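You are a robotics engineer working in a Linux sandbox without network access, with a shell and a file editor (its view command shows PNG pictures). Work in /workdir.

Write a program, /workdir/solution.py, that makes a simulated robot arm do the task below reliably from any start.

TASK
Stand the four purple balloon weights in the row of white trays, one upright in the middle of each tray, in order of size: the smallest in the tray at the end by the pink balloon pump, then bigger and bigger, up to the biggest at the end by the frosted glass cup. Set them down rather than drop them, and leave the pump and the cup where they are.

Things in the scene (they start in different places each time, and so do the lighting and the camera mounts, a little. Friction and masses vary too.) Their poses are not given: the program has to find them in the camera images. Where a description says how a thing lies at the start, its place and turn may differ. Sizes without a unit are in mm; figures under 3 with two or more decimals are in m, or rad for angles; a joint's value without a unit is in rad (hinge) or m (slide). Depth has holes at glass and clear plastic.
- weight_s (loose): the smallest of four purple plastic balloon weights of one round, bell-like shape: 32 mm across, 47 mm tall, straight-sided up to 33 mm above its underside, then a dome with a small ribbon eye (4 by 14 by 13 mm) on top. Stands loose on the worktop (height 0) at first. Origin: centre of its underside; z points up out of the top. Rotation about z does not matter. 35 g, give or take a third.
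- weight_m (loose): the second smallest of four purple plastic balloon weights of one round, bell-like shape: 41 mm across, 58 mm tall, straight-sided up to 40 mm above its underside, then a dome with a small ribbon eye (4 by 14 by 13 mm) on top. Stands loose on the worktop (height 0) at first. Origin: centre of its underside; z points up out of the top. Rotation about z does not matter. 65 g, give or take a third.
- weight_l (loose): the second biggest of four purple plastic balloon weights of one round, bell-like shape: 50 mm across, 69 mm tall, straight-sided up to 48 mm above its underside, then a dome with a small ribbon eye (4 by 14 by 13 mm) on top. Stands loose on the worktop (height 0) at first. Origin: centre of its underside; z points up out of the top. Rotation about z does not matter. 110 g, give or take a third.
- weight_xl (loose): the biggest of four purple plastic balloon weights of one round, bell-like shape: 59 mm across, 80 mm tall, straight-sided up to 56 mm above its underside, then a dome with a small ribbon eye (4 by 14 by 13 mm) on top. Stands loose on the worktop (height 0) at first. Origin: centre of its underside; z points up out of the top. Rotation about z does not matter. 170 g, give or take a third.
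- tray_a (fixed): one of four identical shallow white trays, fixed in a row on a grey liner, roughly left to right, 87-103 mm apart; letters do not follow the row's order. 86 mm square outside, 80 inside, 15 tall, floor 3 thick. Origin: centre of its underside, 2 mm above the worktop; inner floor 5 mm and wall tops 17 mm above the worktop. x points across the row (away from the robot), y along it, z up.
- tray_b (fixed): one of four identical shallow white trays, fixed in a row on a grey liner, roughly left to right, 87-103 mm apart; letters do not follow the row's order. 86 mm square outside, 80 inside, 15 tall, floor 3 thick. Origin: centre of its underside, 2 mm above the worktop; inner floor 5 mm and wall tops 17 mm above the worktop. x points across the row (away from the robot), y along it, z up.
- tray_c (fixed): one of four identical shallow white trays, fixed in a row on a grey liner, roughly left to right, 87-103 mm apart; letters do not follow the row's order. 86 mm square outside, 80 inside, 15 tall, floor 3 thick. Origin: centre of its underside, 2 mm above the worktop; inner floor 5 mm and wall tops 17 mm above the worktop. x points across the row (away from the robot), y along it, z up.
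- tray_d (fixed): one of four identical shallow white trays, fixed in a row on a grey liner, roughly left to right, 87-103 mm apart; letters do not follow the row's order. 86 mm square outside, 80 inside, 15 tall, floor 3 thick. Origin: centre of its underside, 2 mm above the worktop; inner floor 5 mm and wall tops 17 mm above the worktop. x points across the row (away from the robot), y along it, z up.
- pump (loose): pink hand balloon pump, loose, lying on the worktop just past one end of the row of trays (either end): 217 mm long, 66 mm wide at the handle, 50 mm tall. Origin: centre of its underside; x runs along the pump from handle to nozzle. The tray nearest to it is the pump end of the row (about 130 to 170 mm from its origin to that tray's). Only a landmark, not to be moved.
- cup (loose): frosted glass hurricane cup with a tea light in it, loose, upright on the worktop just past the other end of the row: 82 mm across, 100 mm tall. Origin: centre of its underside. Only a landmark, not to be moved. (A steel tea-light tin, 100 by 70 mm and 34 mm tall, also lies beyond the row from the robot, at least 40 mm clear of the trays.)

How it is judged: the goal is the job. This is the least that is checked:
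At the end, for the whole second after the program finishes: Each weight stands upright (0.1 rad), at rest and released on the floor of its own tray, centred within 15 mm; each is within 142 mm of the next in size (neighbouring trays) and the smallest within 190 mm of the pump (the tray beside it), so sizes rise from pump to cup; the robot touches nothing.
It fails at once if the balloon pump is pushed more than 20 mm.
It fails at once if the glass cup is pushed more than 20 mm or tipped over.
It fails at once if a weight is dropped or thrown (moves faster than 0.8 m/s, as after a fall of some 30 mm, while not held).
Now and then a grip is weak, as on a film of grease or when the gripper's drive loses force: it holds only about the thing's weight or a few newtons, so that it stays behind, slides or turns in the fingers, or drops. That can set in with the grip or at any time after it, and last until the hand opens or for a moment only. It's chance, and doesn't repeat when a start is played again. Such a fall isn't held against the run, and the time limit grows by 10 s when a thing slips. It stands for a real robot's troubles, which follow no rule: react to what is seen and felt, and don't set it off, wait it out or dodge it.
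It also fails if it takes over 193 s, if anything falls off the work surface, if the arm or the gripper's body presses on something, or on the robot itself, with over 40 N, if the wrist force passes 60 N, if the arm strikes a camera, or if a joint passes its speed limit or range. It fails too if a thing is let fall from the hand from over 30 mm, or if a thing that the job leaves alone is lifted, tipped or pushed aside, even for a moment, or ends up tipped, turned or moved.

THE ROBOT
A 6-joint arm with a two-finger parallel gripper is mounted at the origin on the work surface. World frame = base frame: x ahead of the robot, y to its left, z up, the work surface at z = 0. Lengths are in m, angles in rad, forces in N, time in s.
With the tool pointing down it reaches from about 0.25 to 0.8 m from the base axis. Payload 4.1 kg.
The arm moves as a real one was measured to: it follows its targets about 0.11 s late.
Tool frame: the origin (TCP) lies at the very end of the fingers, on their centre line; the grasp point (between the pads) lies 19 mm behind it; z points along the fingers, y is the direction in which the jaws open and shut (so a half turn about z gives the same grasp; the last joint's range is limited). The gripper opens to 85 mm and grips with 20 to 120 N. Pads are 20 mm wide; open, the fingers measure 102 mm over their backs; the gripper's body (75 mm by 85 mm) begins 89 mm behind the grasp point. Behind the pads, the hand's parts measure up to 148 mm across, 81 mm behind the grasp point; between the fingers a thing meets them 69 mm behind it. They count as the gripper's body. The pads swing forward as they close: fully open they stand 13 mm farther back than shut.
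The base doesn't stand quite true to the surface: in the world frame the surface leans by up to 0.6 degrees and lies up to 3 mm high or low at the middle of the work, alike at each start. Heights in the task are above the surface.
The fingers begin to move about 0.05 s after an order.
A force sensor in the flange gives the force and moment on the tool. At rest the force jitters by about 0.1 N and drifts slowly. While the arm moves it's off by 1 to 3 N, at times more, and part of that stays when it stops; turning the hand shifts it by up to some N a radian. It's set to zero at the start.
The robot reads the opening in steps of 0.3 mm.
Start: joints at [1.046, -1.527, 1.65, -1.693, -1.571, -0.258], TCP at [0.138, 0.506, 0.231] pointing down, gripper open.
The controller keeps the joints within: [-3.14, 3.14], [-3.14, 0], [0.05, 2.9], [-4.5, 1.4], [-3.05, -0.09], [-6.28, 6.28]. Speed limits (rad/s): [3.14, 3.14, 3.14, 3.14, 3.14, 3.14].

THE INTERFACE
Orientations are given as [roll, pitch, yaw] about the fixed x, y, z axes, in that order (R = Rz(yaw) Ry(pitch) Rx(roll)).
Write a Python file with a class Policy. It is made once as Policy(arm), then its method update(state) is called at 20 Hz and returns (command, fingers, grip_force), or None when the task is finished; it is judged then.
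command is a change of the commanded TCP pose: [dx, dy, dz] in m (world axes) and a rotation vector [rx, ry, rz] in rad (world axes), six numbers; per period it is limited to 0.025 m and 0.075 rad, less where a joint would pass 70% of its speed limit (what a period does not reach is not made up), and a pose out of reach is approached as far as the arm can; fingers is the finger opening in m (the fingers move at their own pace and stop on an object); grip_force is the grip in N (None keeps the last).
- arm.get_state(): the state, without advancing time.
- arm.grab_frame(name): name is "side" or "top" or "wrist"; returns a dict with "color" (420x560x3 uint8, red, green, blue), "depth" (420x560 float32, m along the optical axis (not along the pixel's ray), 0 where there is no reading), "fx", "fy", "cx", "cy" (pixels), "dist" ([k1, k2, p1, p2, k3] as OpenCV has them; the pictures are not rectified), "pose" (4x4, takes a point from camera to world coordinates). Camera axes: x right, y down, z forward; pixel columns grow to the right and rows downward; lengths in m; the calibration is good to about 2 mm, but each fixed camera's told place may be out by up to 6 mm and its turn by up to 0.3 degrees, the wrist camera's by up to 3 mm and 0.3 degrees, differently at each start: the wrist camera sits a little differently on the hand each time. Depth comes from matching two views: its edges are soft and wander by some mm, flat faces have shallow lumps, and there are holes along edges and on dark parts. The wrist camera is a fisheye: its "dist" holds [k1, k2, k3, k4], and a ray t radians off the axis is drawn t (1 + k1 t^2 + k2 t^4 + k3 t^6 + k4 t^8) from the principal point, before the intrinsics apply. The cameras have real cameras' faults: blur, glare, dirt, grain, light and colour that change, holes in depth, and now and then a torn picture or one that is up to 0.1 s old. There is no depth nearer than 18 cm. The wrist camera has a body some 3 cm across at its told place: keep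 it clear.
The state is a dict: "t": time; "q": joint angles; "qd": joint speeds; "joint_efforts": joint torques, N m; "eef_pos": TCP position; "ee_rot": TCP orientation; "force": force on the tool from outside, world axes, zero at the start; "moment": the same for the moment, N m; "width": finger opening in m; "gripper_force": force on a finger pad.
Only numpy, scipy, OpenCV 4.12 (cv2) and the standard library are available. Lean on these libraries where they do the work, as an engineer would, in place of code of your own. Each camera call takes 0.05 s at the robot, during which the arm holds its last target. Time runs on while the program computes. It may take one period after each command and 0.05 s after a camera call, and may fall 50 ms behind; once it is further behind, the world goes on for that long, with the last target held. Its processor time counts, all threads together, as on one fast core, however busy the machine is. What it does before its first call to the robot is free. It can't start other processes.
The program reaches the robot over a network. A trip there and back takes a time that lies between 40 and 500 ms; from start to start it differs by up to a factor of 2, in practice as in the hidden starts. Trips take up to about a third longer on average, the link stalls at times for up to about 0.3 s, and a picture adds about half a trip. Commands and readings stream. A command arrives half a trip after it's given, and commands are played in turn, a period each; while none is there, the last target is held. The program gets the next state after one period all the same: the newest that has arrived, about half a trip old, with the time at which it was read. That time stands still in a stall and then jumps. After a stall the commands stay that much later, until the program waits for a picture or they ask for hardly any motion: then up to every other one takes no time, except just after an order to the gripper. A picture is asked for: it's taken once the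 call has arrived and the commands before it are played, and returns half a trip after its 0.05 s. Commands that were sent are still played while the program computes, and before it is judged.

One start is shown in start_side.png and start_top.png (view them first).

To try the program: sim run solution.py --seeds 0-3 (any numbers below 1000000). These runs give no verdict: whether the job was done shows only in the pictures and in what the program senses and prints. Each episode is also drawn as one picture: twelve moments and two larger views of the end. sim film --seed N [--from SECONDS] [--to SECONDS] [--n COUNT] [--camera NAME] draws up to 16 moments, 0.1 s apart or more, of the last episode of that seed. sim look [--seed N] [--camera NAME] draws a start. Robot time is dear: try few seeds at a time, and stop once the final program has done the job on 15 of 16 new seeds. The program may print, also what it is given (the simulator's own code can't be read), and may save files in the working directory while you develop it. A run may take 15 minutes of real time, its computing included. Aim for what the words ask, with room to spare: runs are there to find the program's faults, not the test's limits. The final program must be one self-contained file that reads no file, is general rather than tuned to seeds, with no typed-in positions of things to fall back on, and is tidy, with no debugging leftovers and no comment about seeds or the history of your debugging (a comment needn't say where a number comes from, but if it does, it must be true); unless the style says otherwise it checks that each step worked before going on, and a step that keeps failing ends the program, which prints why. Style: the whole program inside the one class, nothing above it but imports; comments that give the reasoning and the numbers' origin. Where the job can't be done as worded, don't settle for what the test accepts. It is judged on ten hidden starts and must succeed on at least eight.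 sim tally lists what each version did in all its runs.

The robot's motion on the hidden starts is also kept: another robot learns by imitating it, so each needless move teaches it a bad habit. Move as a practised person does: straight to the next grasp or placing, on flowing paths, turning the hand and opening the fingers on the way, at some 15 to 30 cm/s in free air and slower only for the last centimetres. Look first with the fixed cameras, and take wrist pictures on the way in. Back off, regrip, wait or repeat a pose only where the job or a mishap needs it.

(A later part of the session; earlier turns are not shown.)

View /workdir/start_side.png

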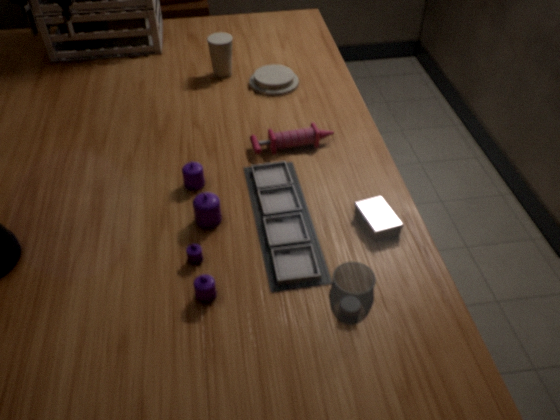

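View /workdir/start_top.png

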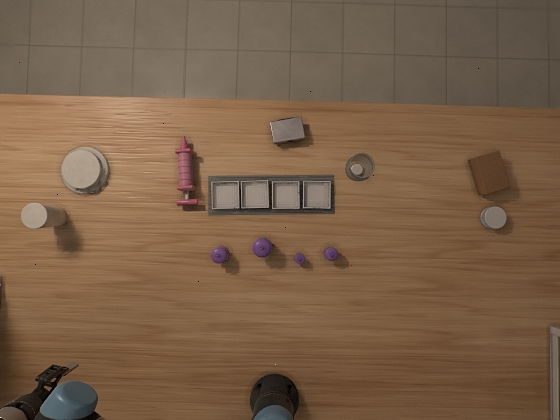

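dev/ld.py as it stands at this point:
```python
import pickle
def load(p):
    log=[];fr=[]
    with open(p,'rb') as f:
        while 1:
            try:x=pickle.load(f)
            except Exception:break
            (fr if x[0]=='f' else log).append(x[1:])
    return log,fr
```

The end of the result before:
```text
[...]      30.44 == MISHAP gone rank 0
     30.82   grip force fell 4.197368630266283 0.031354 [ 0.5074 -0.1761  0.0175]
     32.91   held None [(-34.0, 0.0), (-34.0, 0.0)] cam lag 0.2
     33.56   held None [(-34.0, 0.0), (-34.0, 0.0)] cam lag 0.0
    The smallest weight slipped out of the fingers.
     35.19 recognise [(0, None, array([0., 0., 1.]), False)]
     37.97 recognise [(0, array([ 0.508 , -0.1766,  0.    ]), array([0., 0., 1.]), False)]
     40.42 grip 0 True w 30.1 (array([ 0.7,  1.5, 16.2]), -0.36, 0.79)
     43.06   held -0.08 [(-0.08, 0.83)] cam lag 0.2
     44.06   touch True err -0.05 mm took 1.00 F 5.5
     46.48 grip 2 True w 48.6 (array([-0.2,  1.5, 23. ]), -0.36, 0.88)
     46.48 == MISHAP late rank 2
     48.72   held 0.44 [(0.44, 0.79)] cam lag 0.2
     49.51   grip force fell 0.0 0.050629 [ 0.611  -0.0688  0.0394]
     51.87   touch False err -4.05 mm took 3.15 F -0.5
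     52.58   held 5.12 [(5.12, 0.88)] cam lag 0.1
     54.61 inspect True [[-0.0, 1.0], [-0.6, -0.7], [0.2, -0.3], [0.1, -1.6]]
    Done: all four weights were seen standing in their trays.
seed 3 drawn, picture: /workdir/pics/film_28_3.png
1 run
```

```bash
cd /workdir; cat > dev/pl.py <<'E'
import sys,cv2,numpy as np
from ld import load
log,fr=load(sys.argv[1]);t=np.array([l[0]['t'] for l in log]);p=np.array([l[0]['eef_pos'] for l in log]);w=np.array([l[0]['width'] for l in log]);yaw=np.array([l[0]['ee_rot'][2] for l in log])
k=np.r_[True,np.diff(t)>.02];t,p,w,yaw=t[k],p[k],w[k],yaw[k];v=np.linalg.norm(np.diff(p,axis=0),axis=1)/np.diff(t)
im=np.full((900,1500,3),255,'u1')
def L(x,y,c):cv2.polylines(im,[np.c_[x,y].astype('i4')],False,c,1,cv2.LINE_AA)
for s in (0,.1,.2,.3):L([0,1500],[400-s*1200]*2,(210,210,210))
L(t[1:]*48,400-v*1200,(200,0,0));L(t*48,400-p[:,2]*1200,(0,140,0));L(t*48,400-w*1200,(0,0,220));L(t*48,400-(yaw-1.2)*300,(150,150,0))
L(420-p[:,1]*800+50,1250-p[:,0]*1000-100,(0,0,0));L(1150-p[:,1]*700,860-p[:,2]*1400,(0,0,0))
cv2.imwrite('dev/a.png',im);print(v.max(),(v<.004)@np.diff(t),t[-1])
E
python3 dev/pl.py dev/r_1911787.pkl
```

View /workdir/dev/a.png

```text
0.27004472203466895 7.016600000000002 29.0
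```

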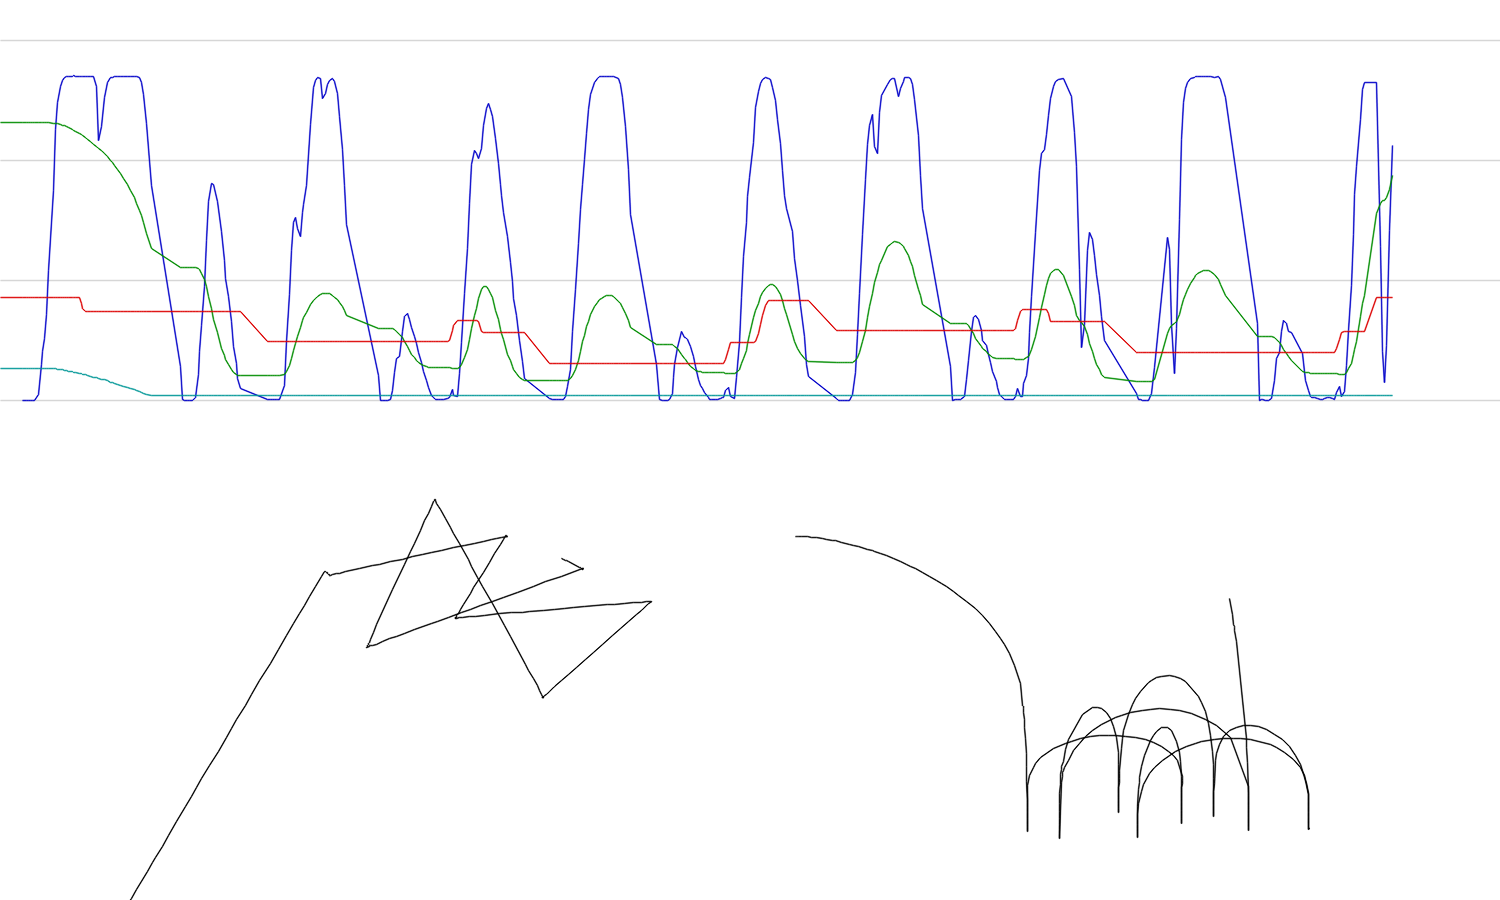

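```bash
cd /workdir; python3 -c "
import sys;sys.path.insert(0,'dev')
from ld import load;import numpy as np
p=np.array([l[1] for l in load('dev/r_1911787.pkl')[0]]);print('max commanded accel',np.linalg.norm(np.diff(p,2,axis=0),axis=1).max()/.0025)"; md5sum solution.py; sim run solution.py --seeds 1000-1003; sim run solution.py --seeds 1004-1007
```

```text
max commanded accel 1.5634847406881214
39ce6b4b95b33d4c8f2dafb9d9ac2dd7  solution.py
seed 1000: ran (32.77 s, 0.36 s of it while the program computed)
  peaks (forces smoothed over 0.04 s; joint_speed as a share of its limit): {'wrist_N': 10.45, 'joint_speed': 0.22}
  printed:
    Done: all four weights were seen standing in their trays.
seed 1001: ran (31.64 s, 0.68 s of it while the program computed)
  peaks (forces smoothed over 0.04 s; joint_speed as a share of its limit): {'wrist_N': 8.04, 'joint_speed': 0.26}
  printed:
    Done: all four weights were seen standing in their trays.
seed 1002: ran (30.88 s, 0.46 s of it while the program computed)
  peaks (forces smoothed over 0.04 s; joint_speed as a share of its limit): {'wrist_N': 9.36, 'joint_speed': 0.24}
  printed:
    The second smallest weight has moved 4 mm in the fingers.
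    Done: all four weights were seen standing in their trays.
seed 1003: ran (33.2 s, 0.66 s of it while the program computed)
  peaks (forces smoothed over 0.04 s; joint_speed as a share of its limit): {'wrist_N': 10.51, 'joint_speed': 0.24}
  printed:
    The second biggest weight has moved 5 mm in the fingers.
    Done: all four weights were seen standing in their trays.
seed 1000 drawn, picture: /workdir/pics/film_32_1000.png
seed 1001 drawn, picture: /workdir/pics/film_32_1001.png
seed 1002 drawn, picture: /workdir/pics/film_32_1002.png
seed 1003 drawn, picture: /workdir/pics/film_32_1003.png
4 run
seed 1004: ran (33.62 s, 0.68 s of it while the program computed)
  peaks (forces smoothed over 0.04 s; joint_speed as a share of its limit): {'wrist_N': 8.82, 'joint_speed': 0.22}
  printed:
    The second biggest weight has moved 11 mm in the fingers.
    Done: all four weights were seen standing in their trays.
seed 1005: ran (35.07 s, 0.71 s of it while the program computed)
  peaks (forces smoothed over 0.04 s; joint_speed as a share of its limit): {'wrist_N': 8.5, 'joint_speed': 0.22}
  printed:
    Done: all four weights were seen standing in their trays.
seed 1006: ran (31.73 s, 0.71 s of it while the program computed)
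  peaks (forces smoothed over 0.04 s; joint_speed as a share of its limit): {'wrist_N': 12.39, 'joint_speed': 0.28}
  printed:
    Done: all four weights were seen standing in their trays.
seed 1007: ran (38.65 s, 0.82 s of it while the program computed)
  peaks (forces smoothed over 0.04 s; joint_speed as a share of its limit): {'wrist_N': 8.79, 'joint_speed': 0.25}
  printed:
    The grip on the smallest weight is weak or empty.
    Done: all four weights were seen standing in their trays.
seed 1004 drawn, picture: /workdir/pics/film_36_1004.png
seed 1005 drawn, picture: /workdir/pics/film_36_1005.png
seed 1006 drawn, picture: /workdir/pics/film_36_1006.png
seed 1007 drawn, picture: /workdir/pics/film_36_1007.png
4 run
```

```bash
cd /workdir; sim run solution.py --seeds 1008-1011; sim run solution.py --seeds 1012-1015; cat > dev/mont.py <<'E'
import glob,cv2,numpy as np,sys
a=int(sys.argv[1]);ims=[]
for s in range(a,a+8):
    im=cv2.imread(sorted(glob.glob('pics/film_*_%d.png'%s))[-1]);e=np.hstack([im[675:1125,150:470],im[700:1150,720:1080][:425].repeat(1,0) if 0 else im[675:1125,720:1100]]);cv2.putText(e,str(s),(5,440),0,.7,(0,255,255),2);ims.append(e)
cv2.imwrite('dev/end_%d.png'%a,np.vstack([np.hstack(ims[i:i+2]) for i in range(0,8,2)]))
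E
python3 dev/mont.py 1000; python3 dev/mont.py 1008
```

View /workdir/dev/end_1000.png

View /workdir/dev/end_1008.png

```text
seed 1008: ran (32.59 s, 0.6 s of it while the program computed)
  peaks (forces smoothed over 0.04 s; joint_speed as a share of its limit): {'wrist_N': 9.92, 'joint_speed': 0.25}
  printed:
    Done: all four weights were seen standing in their trays.
seed 1009: ran (29.4 s, 0.66 s of it while the program computed)
  peaks (forces smoothed over 0.04 s; joint_speed as a share of its limit): {'wrist_N': 8.05, 'joint_speed': 0.23}
  printed:
    Done: all four weights were seen standing in their trays.
seed 1010: ran (32.42 s, 0.6 s of it while the program computed)
  peaks (forces smoothed over 0.04 s; joint_speed as a share of its limit): {'wrist_N': 9.22, 'joint_speed': 0.32}
  printed:
    The grip on the second smallest weight is weak or empty.
    Done: all four weights were seen standing in their trays.
seed 1011: ran (34.16 s, 0.6 s of it while the program computed)
  peaks (forces smoothed over 0.04 s; joint_speed as a share of its limit): {'wrist_N': 8.77, 'joint_speed': 0.3}
  printed:
    Done: all four weights were seen standing in their trays.
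seed 1008 drawn, picture: /workdir/pics/film_40_1008.png
seed 1009 drawn, picture: /workdir/pics/film_40_1009.png
seed 1010 drawn, picture: /workdir/pics/film_40_1010.png
seed 1011 drawn, picture: /workdir/pics/film_40_1011.png
4 run
seed 1012: ran (30.08 s, 0.68 s of it while the program computed)
  peaks (forces smoothed over 0.04 s; joint_speed as a share of its limit): {'wrist_N': 9.48, 'joint_speed': 0.25}
  printed:
    Done: all four weights were seen standing in their trays.
seed 1013: ran (33.86 s, 0.39 s of it while the program computed)
  peaks (forces smoothed over 0.04 s; joint_speed as a share of its limit): {'wrist_N': 9.04, 'joint_speed': 0.26}
  printed:
    Done: all four weights were seen standing in their trays.
seed 1014: ran (31.47 s, 0.6 s of it while the program computed)
  peaks (forces smoothed over 0.04 s; joint_speed as a share of its limit): {'wrist_N': 8.84, 'joint_speed': 0.32}
  printed:
    Done: all four weights were seen standing in their trays.
seed 1015: ran (33.74 s, 0.55 s of it while the program computed)
  peaks (forces smoothed over 0.04 s; joint_speed as a share of its limit): {'wrist_N': 7.51, 'joint_speed': 0.3}
  printed:
    Done: all four weights were seen standing in their trays.
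seed 1012 drawn, picture: /workdir/pics/film_44_1012.png
seed 1013 drawn, picture: /workdir/pics/film_44_1013.png
seed 1014 drawn, picture: /workdir/pics/film_44_1014.png
seed 1015 drawn, picture: /workdir/pics/film_44_1015.png
4 run
```

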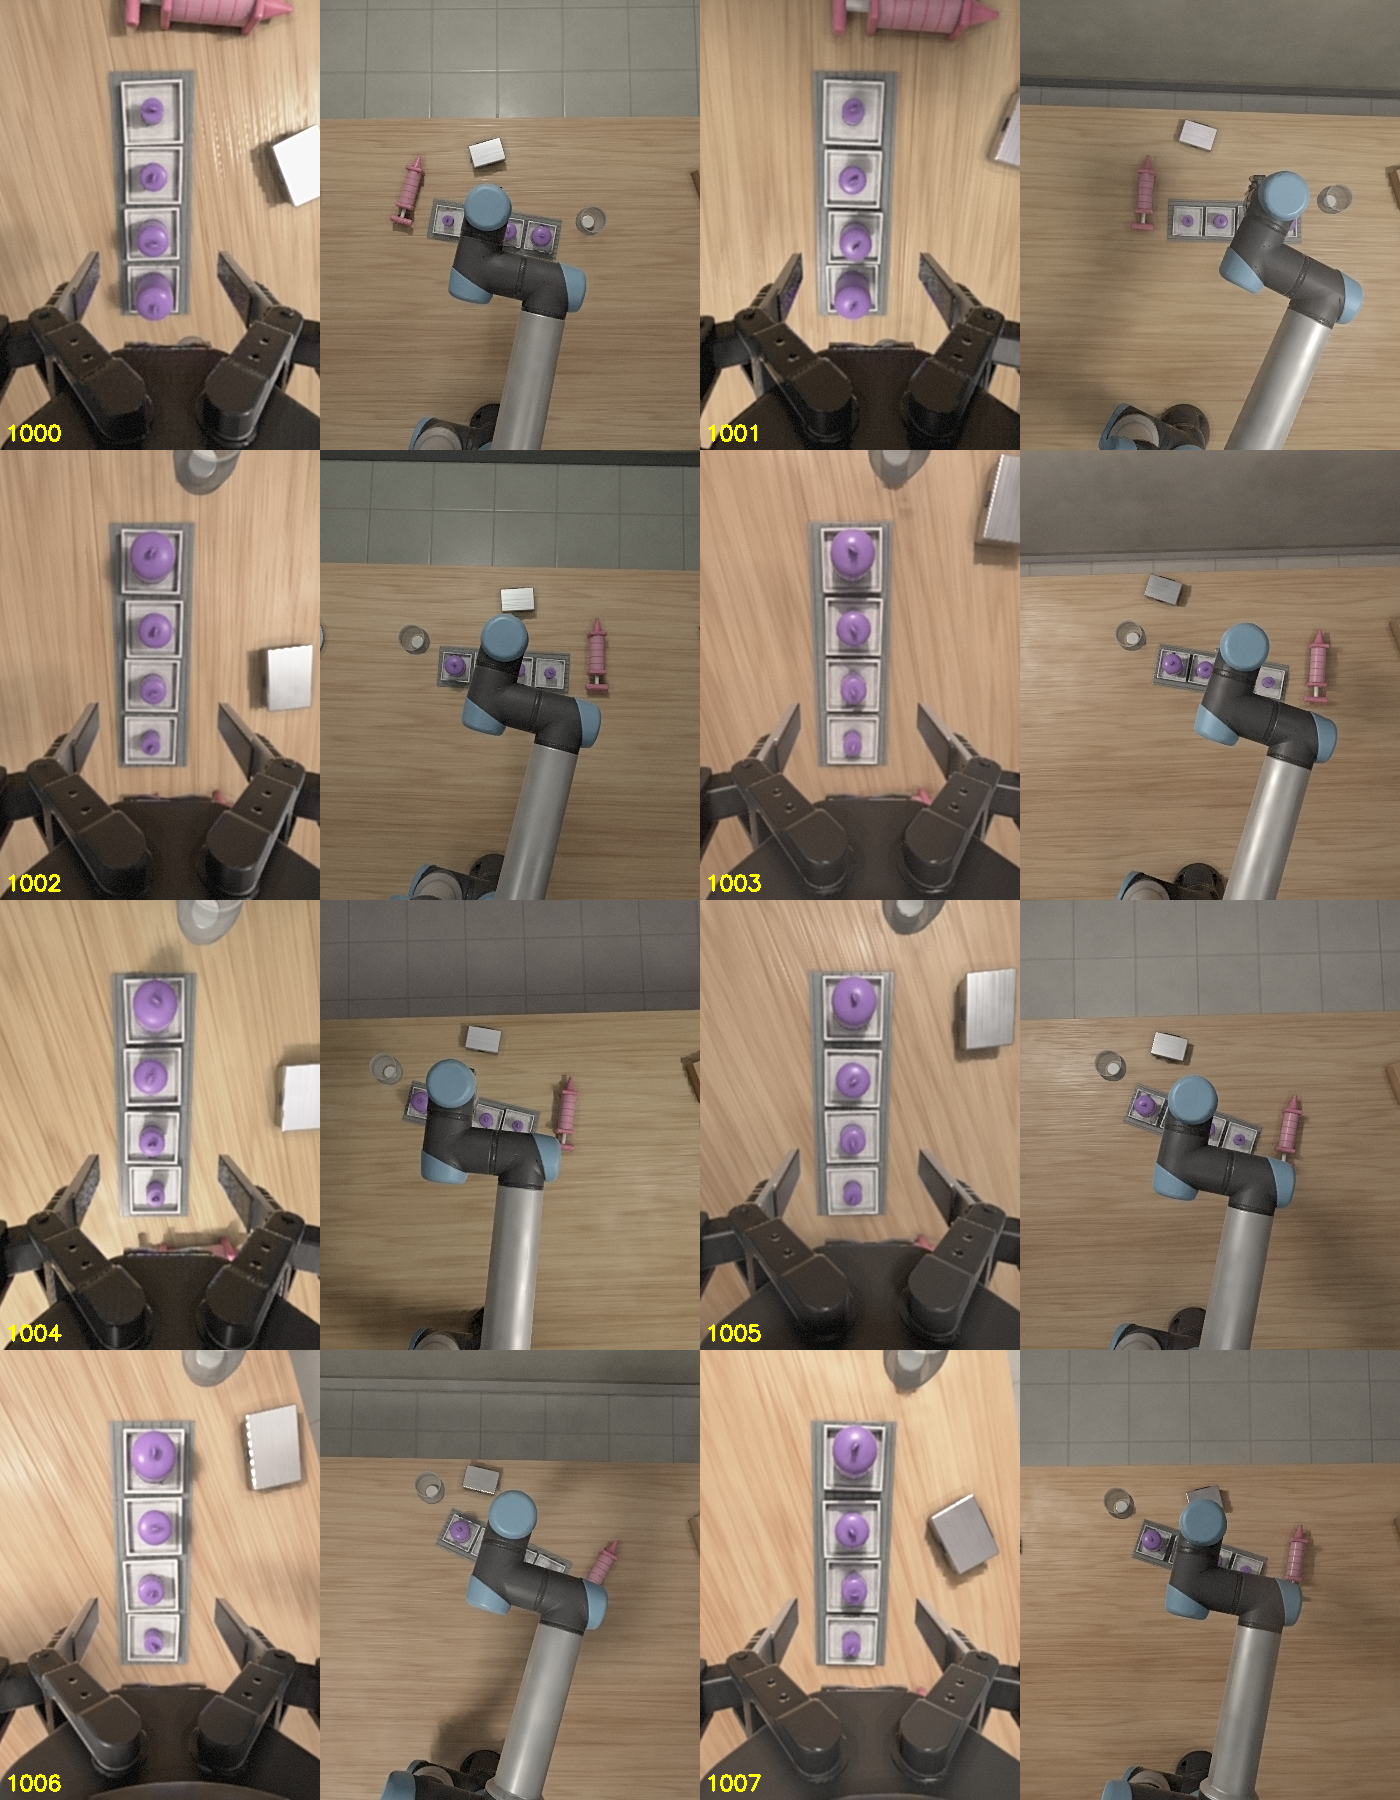

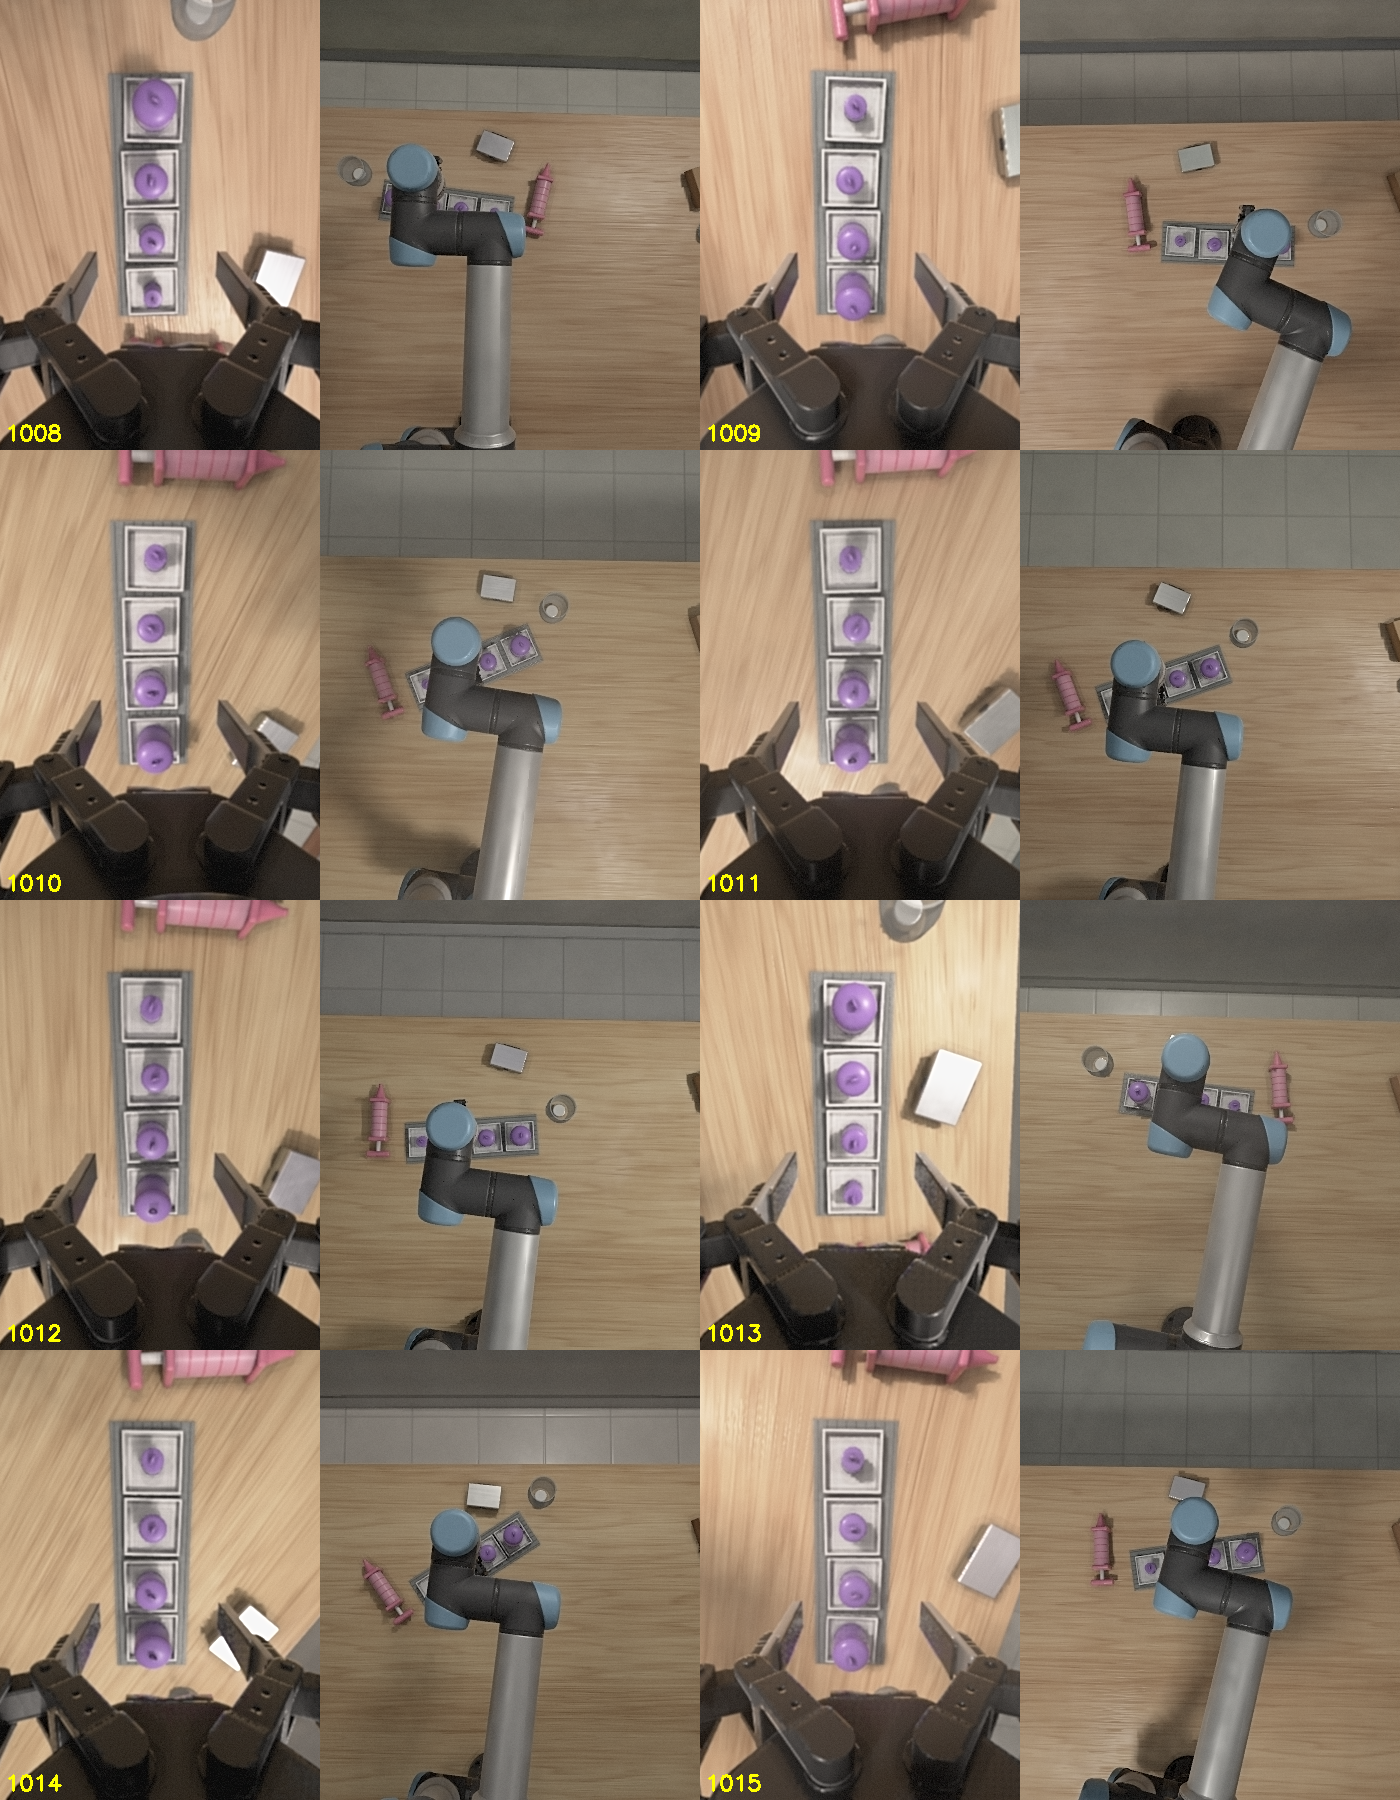

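```bash
cd /workdir; md5sum solution.py; sim tally | tail -30; grep -n -i -E "seed|debug|open\(|pickle" solution.py; rm -rf dev/*.pkl dev/looks __pycache__ dev/__pycache__
```

```text
39ce6b4b95b33d4c8f2dafb9d9ac2dd7  solution.py
versions 1-1: 6 runs
version 2, dev/exp.py: 2 runs, on seeds 1-2; peak wrist force 60 N, highest fall 0 mm, largest shift of a thing to be left alone 0 mm
version 3, dev/exp2.py: 1 runs, on seeds 1; peak wrist force 7 N, highest fall 0 mm, largest shift of a thing to be left alone 0 mm
version 4, dev/logged.py: 2 runs, on seeds 0-1; peak wrist force 61 N, highest fall 0 mm, largest shift of a thing to be left alone 0 mm
version 5, dev/logged.py: 1 runs, on seeds 0; peak wrist force 61 N, highest fall 1 mm, largest shift of a thing to be left alone 0 mm
version 6, dev/logged.py: 4 runs, on seeds 2-5; peak wrist force 23 N, highest fall 0 mm, largest shift of a thing to be left alone 0 mm
version 7, dev/staged.py: 2 runs, on seeds 6-7; peak wrist force 13 N, highest fall 2 mm, largest shift of a thing to be left alone 0 mm
version 8, dev/staged.py: 3 runs, on seeds 7-9; peak wrist force 44 N, highest fall 3 mm, largest shift of a thing to be left alone 0 mm
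version 9, dev/staged.py: 3 runs, on seeds 8-10; peak wrist force 12 N, highest fall 4 mm, largest shift of a thing to be left alone 0 mm
version 10, dev/staged.py: 1 runs, on seeds 3; peak wrist force 44 N, highest fall 0 mm, largest shift of a thing to be left alone 0 mm
version 11, dev/logged.py: 2 runs, on seeds 0,5; peak wrist force 12 N, highest fall 0 mm, largest shift of a thing to be left alone 0 mm
version 12, dev/staged.py: 1 runs, on seeds 3; peak wrist force 9 N, highest fall 7 mm, largest shift of a thing to be left alone 0 mm
version 13, solution.py as it stands: 16 runs, on seeds 1000-1015; peak wrist force 12 N, highest fall 1 mm, largest shift of a thing to be left alone 0 mm
```

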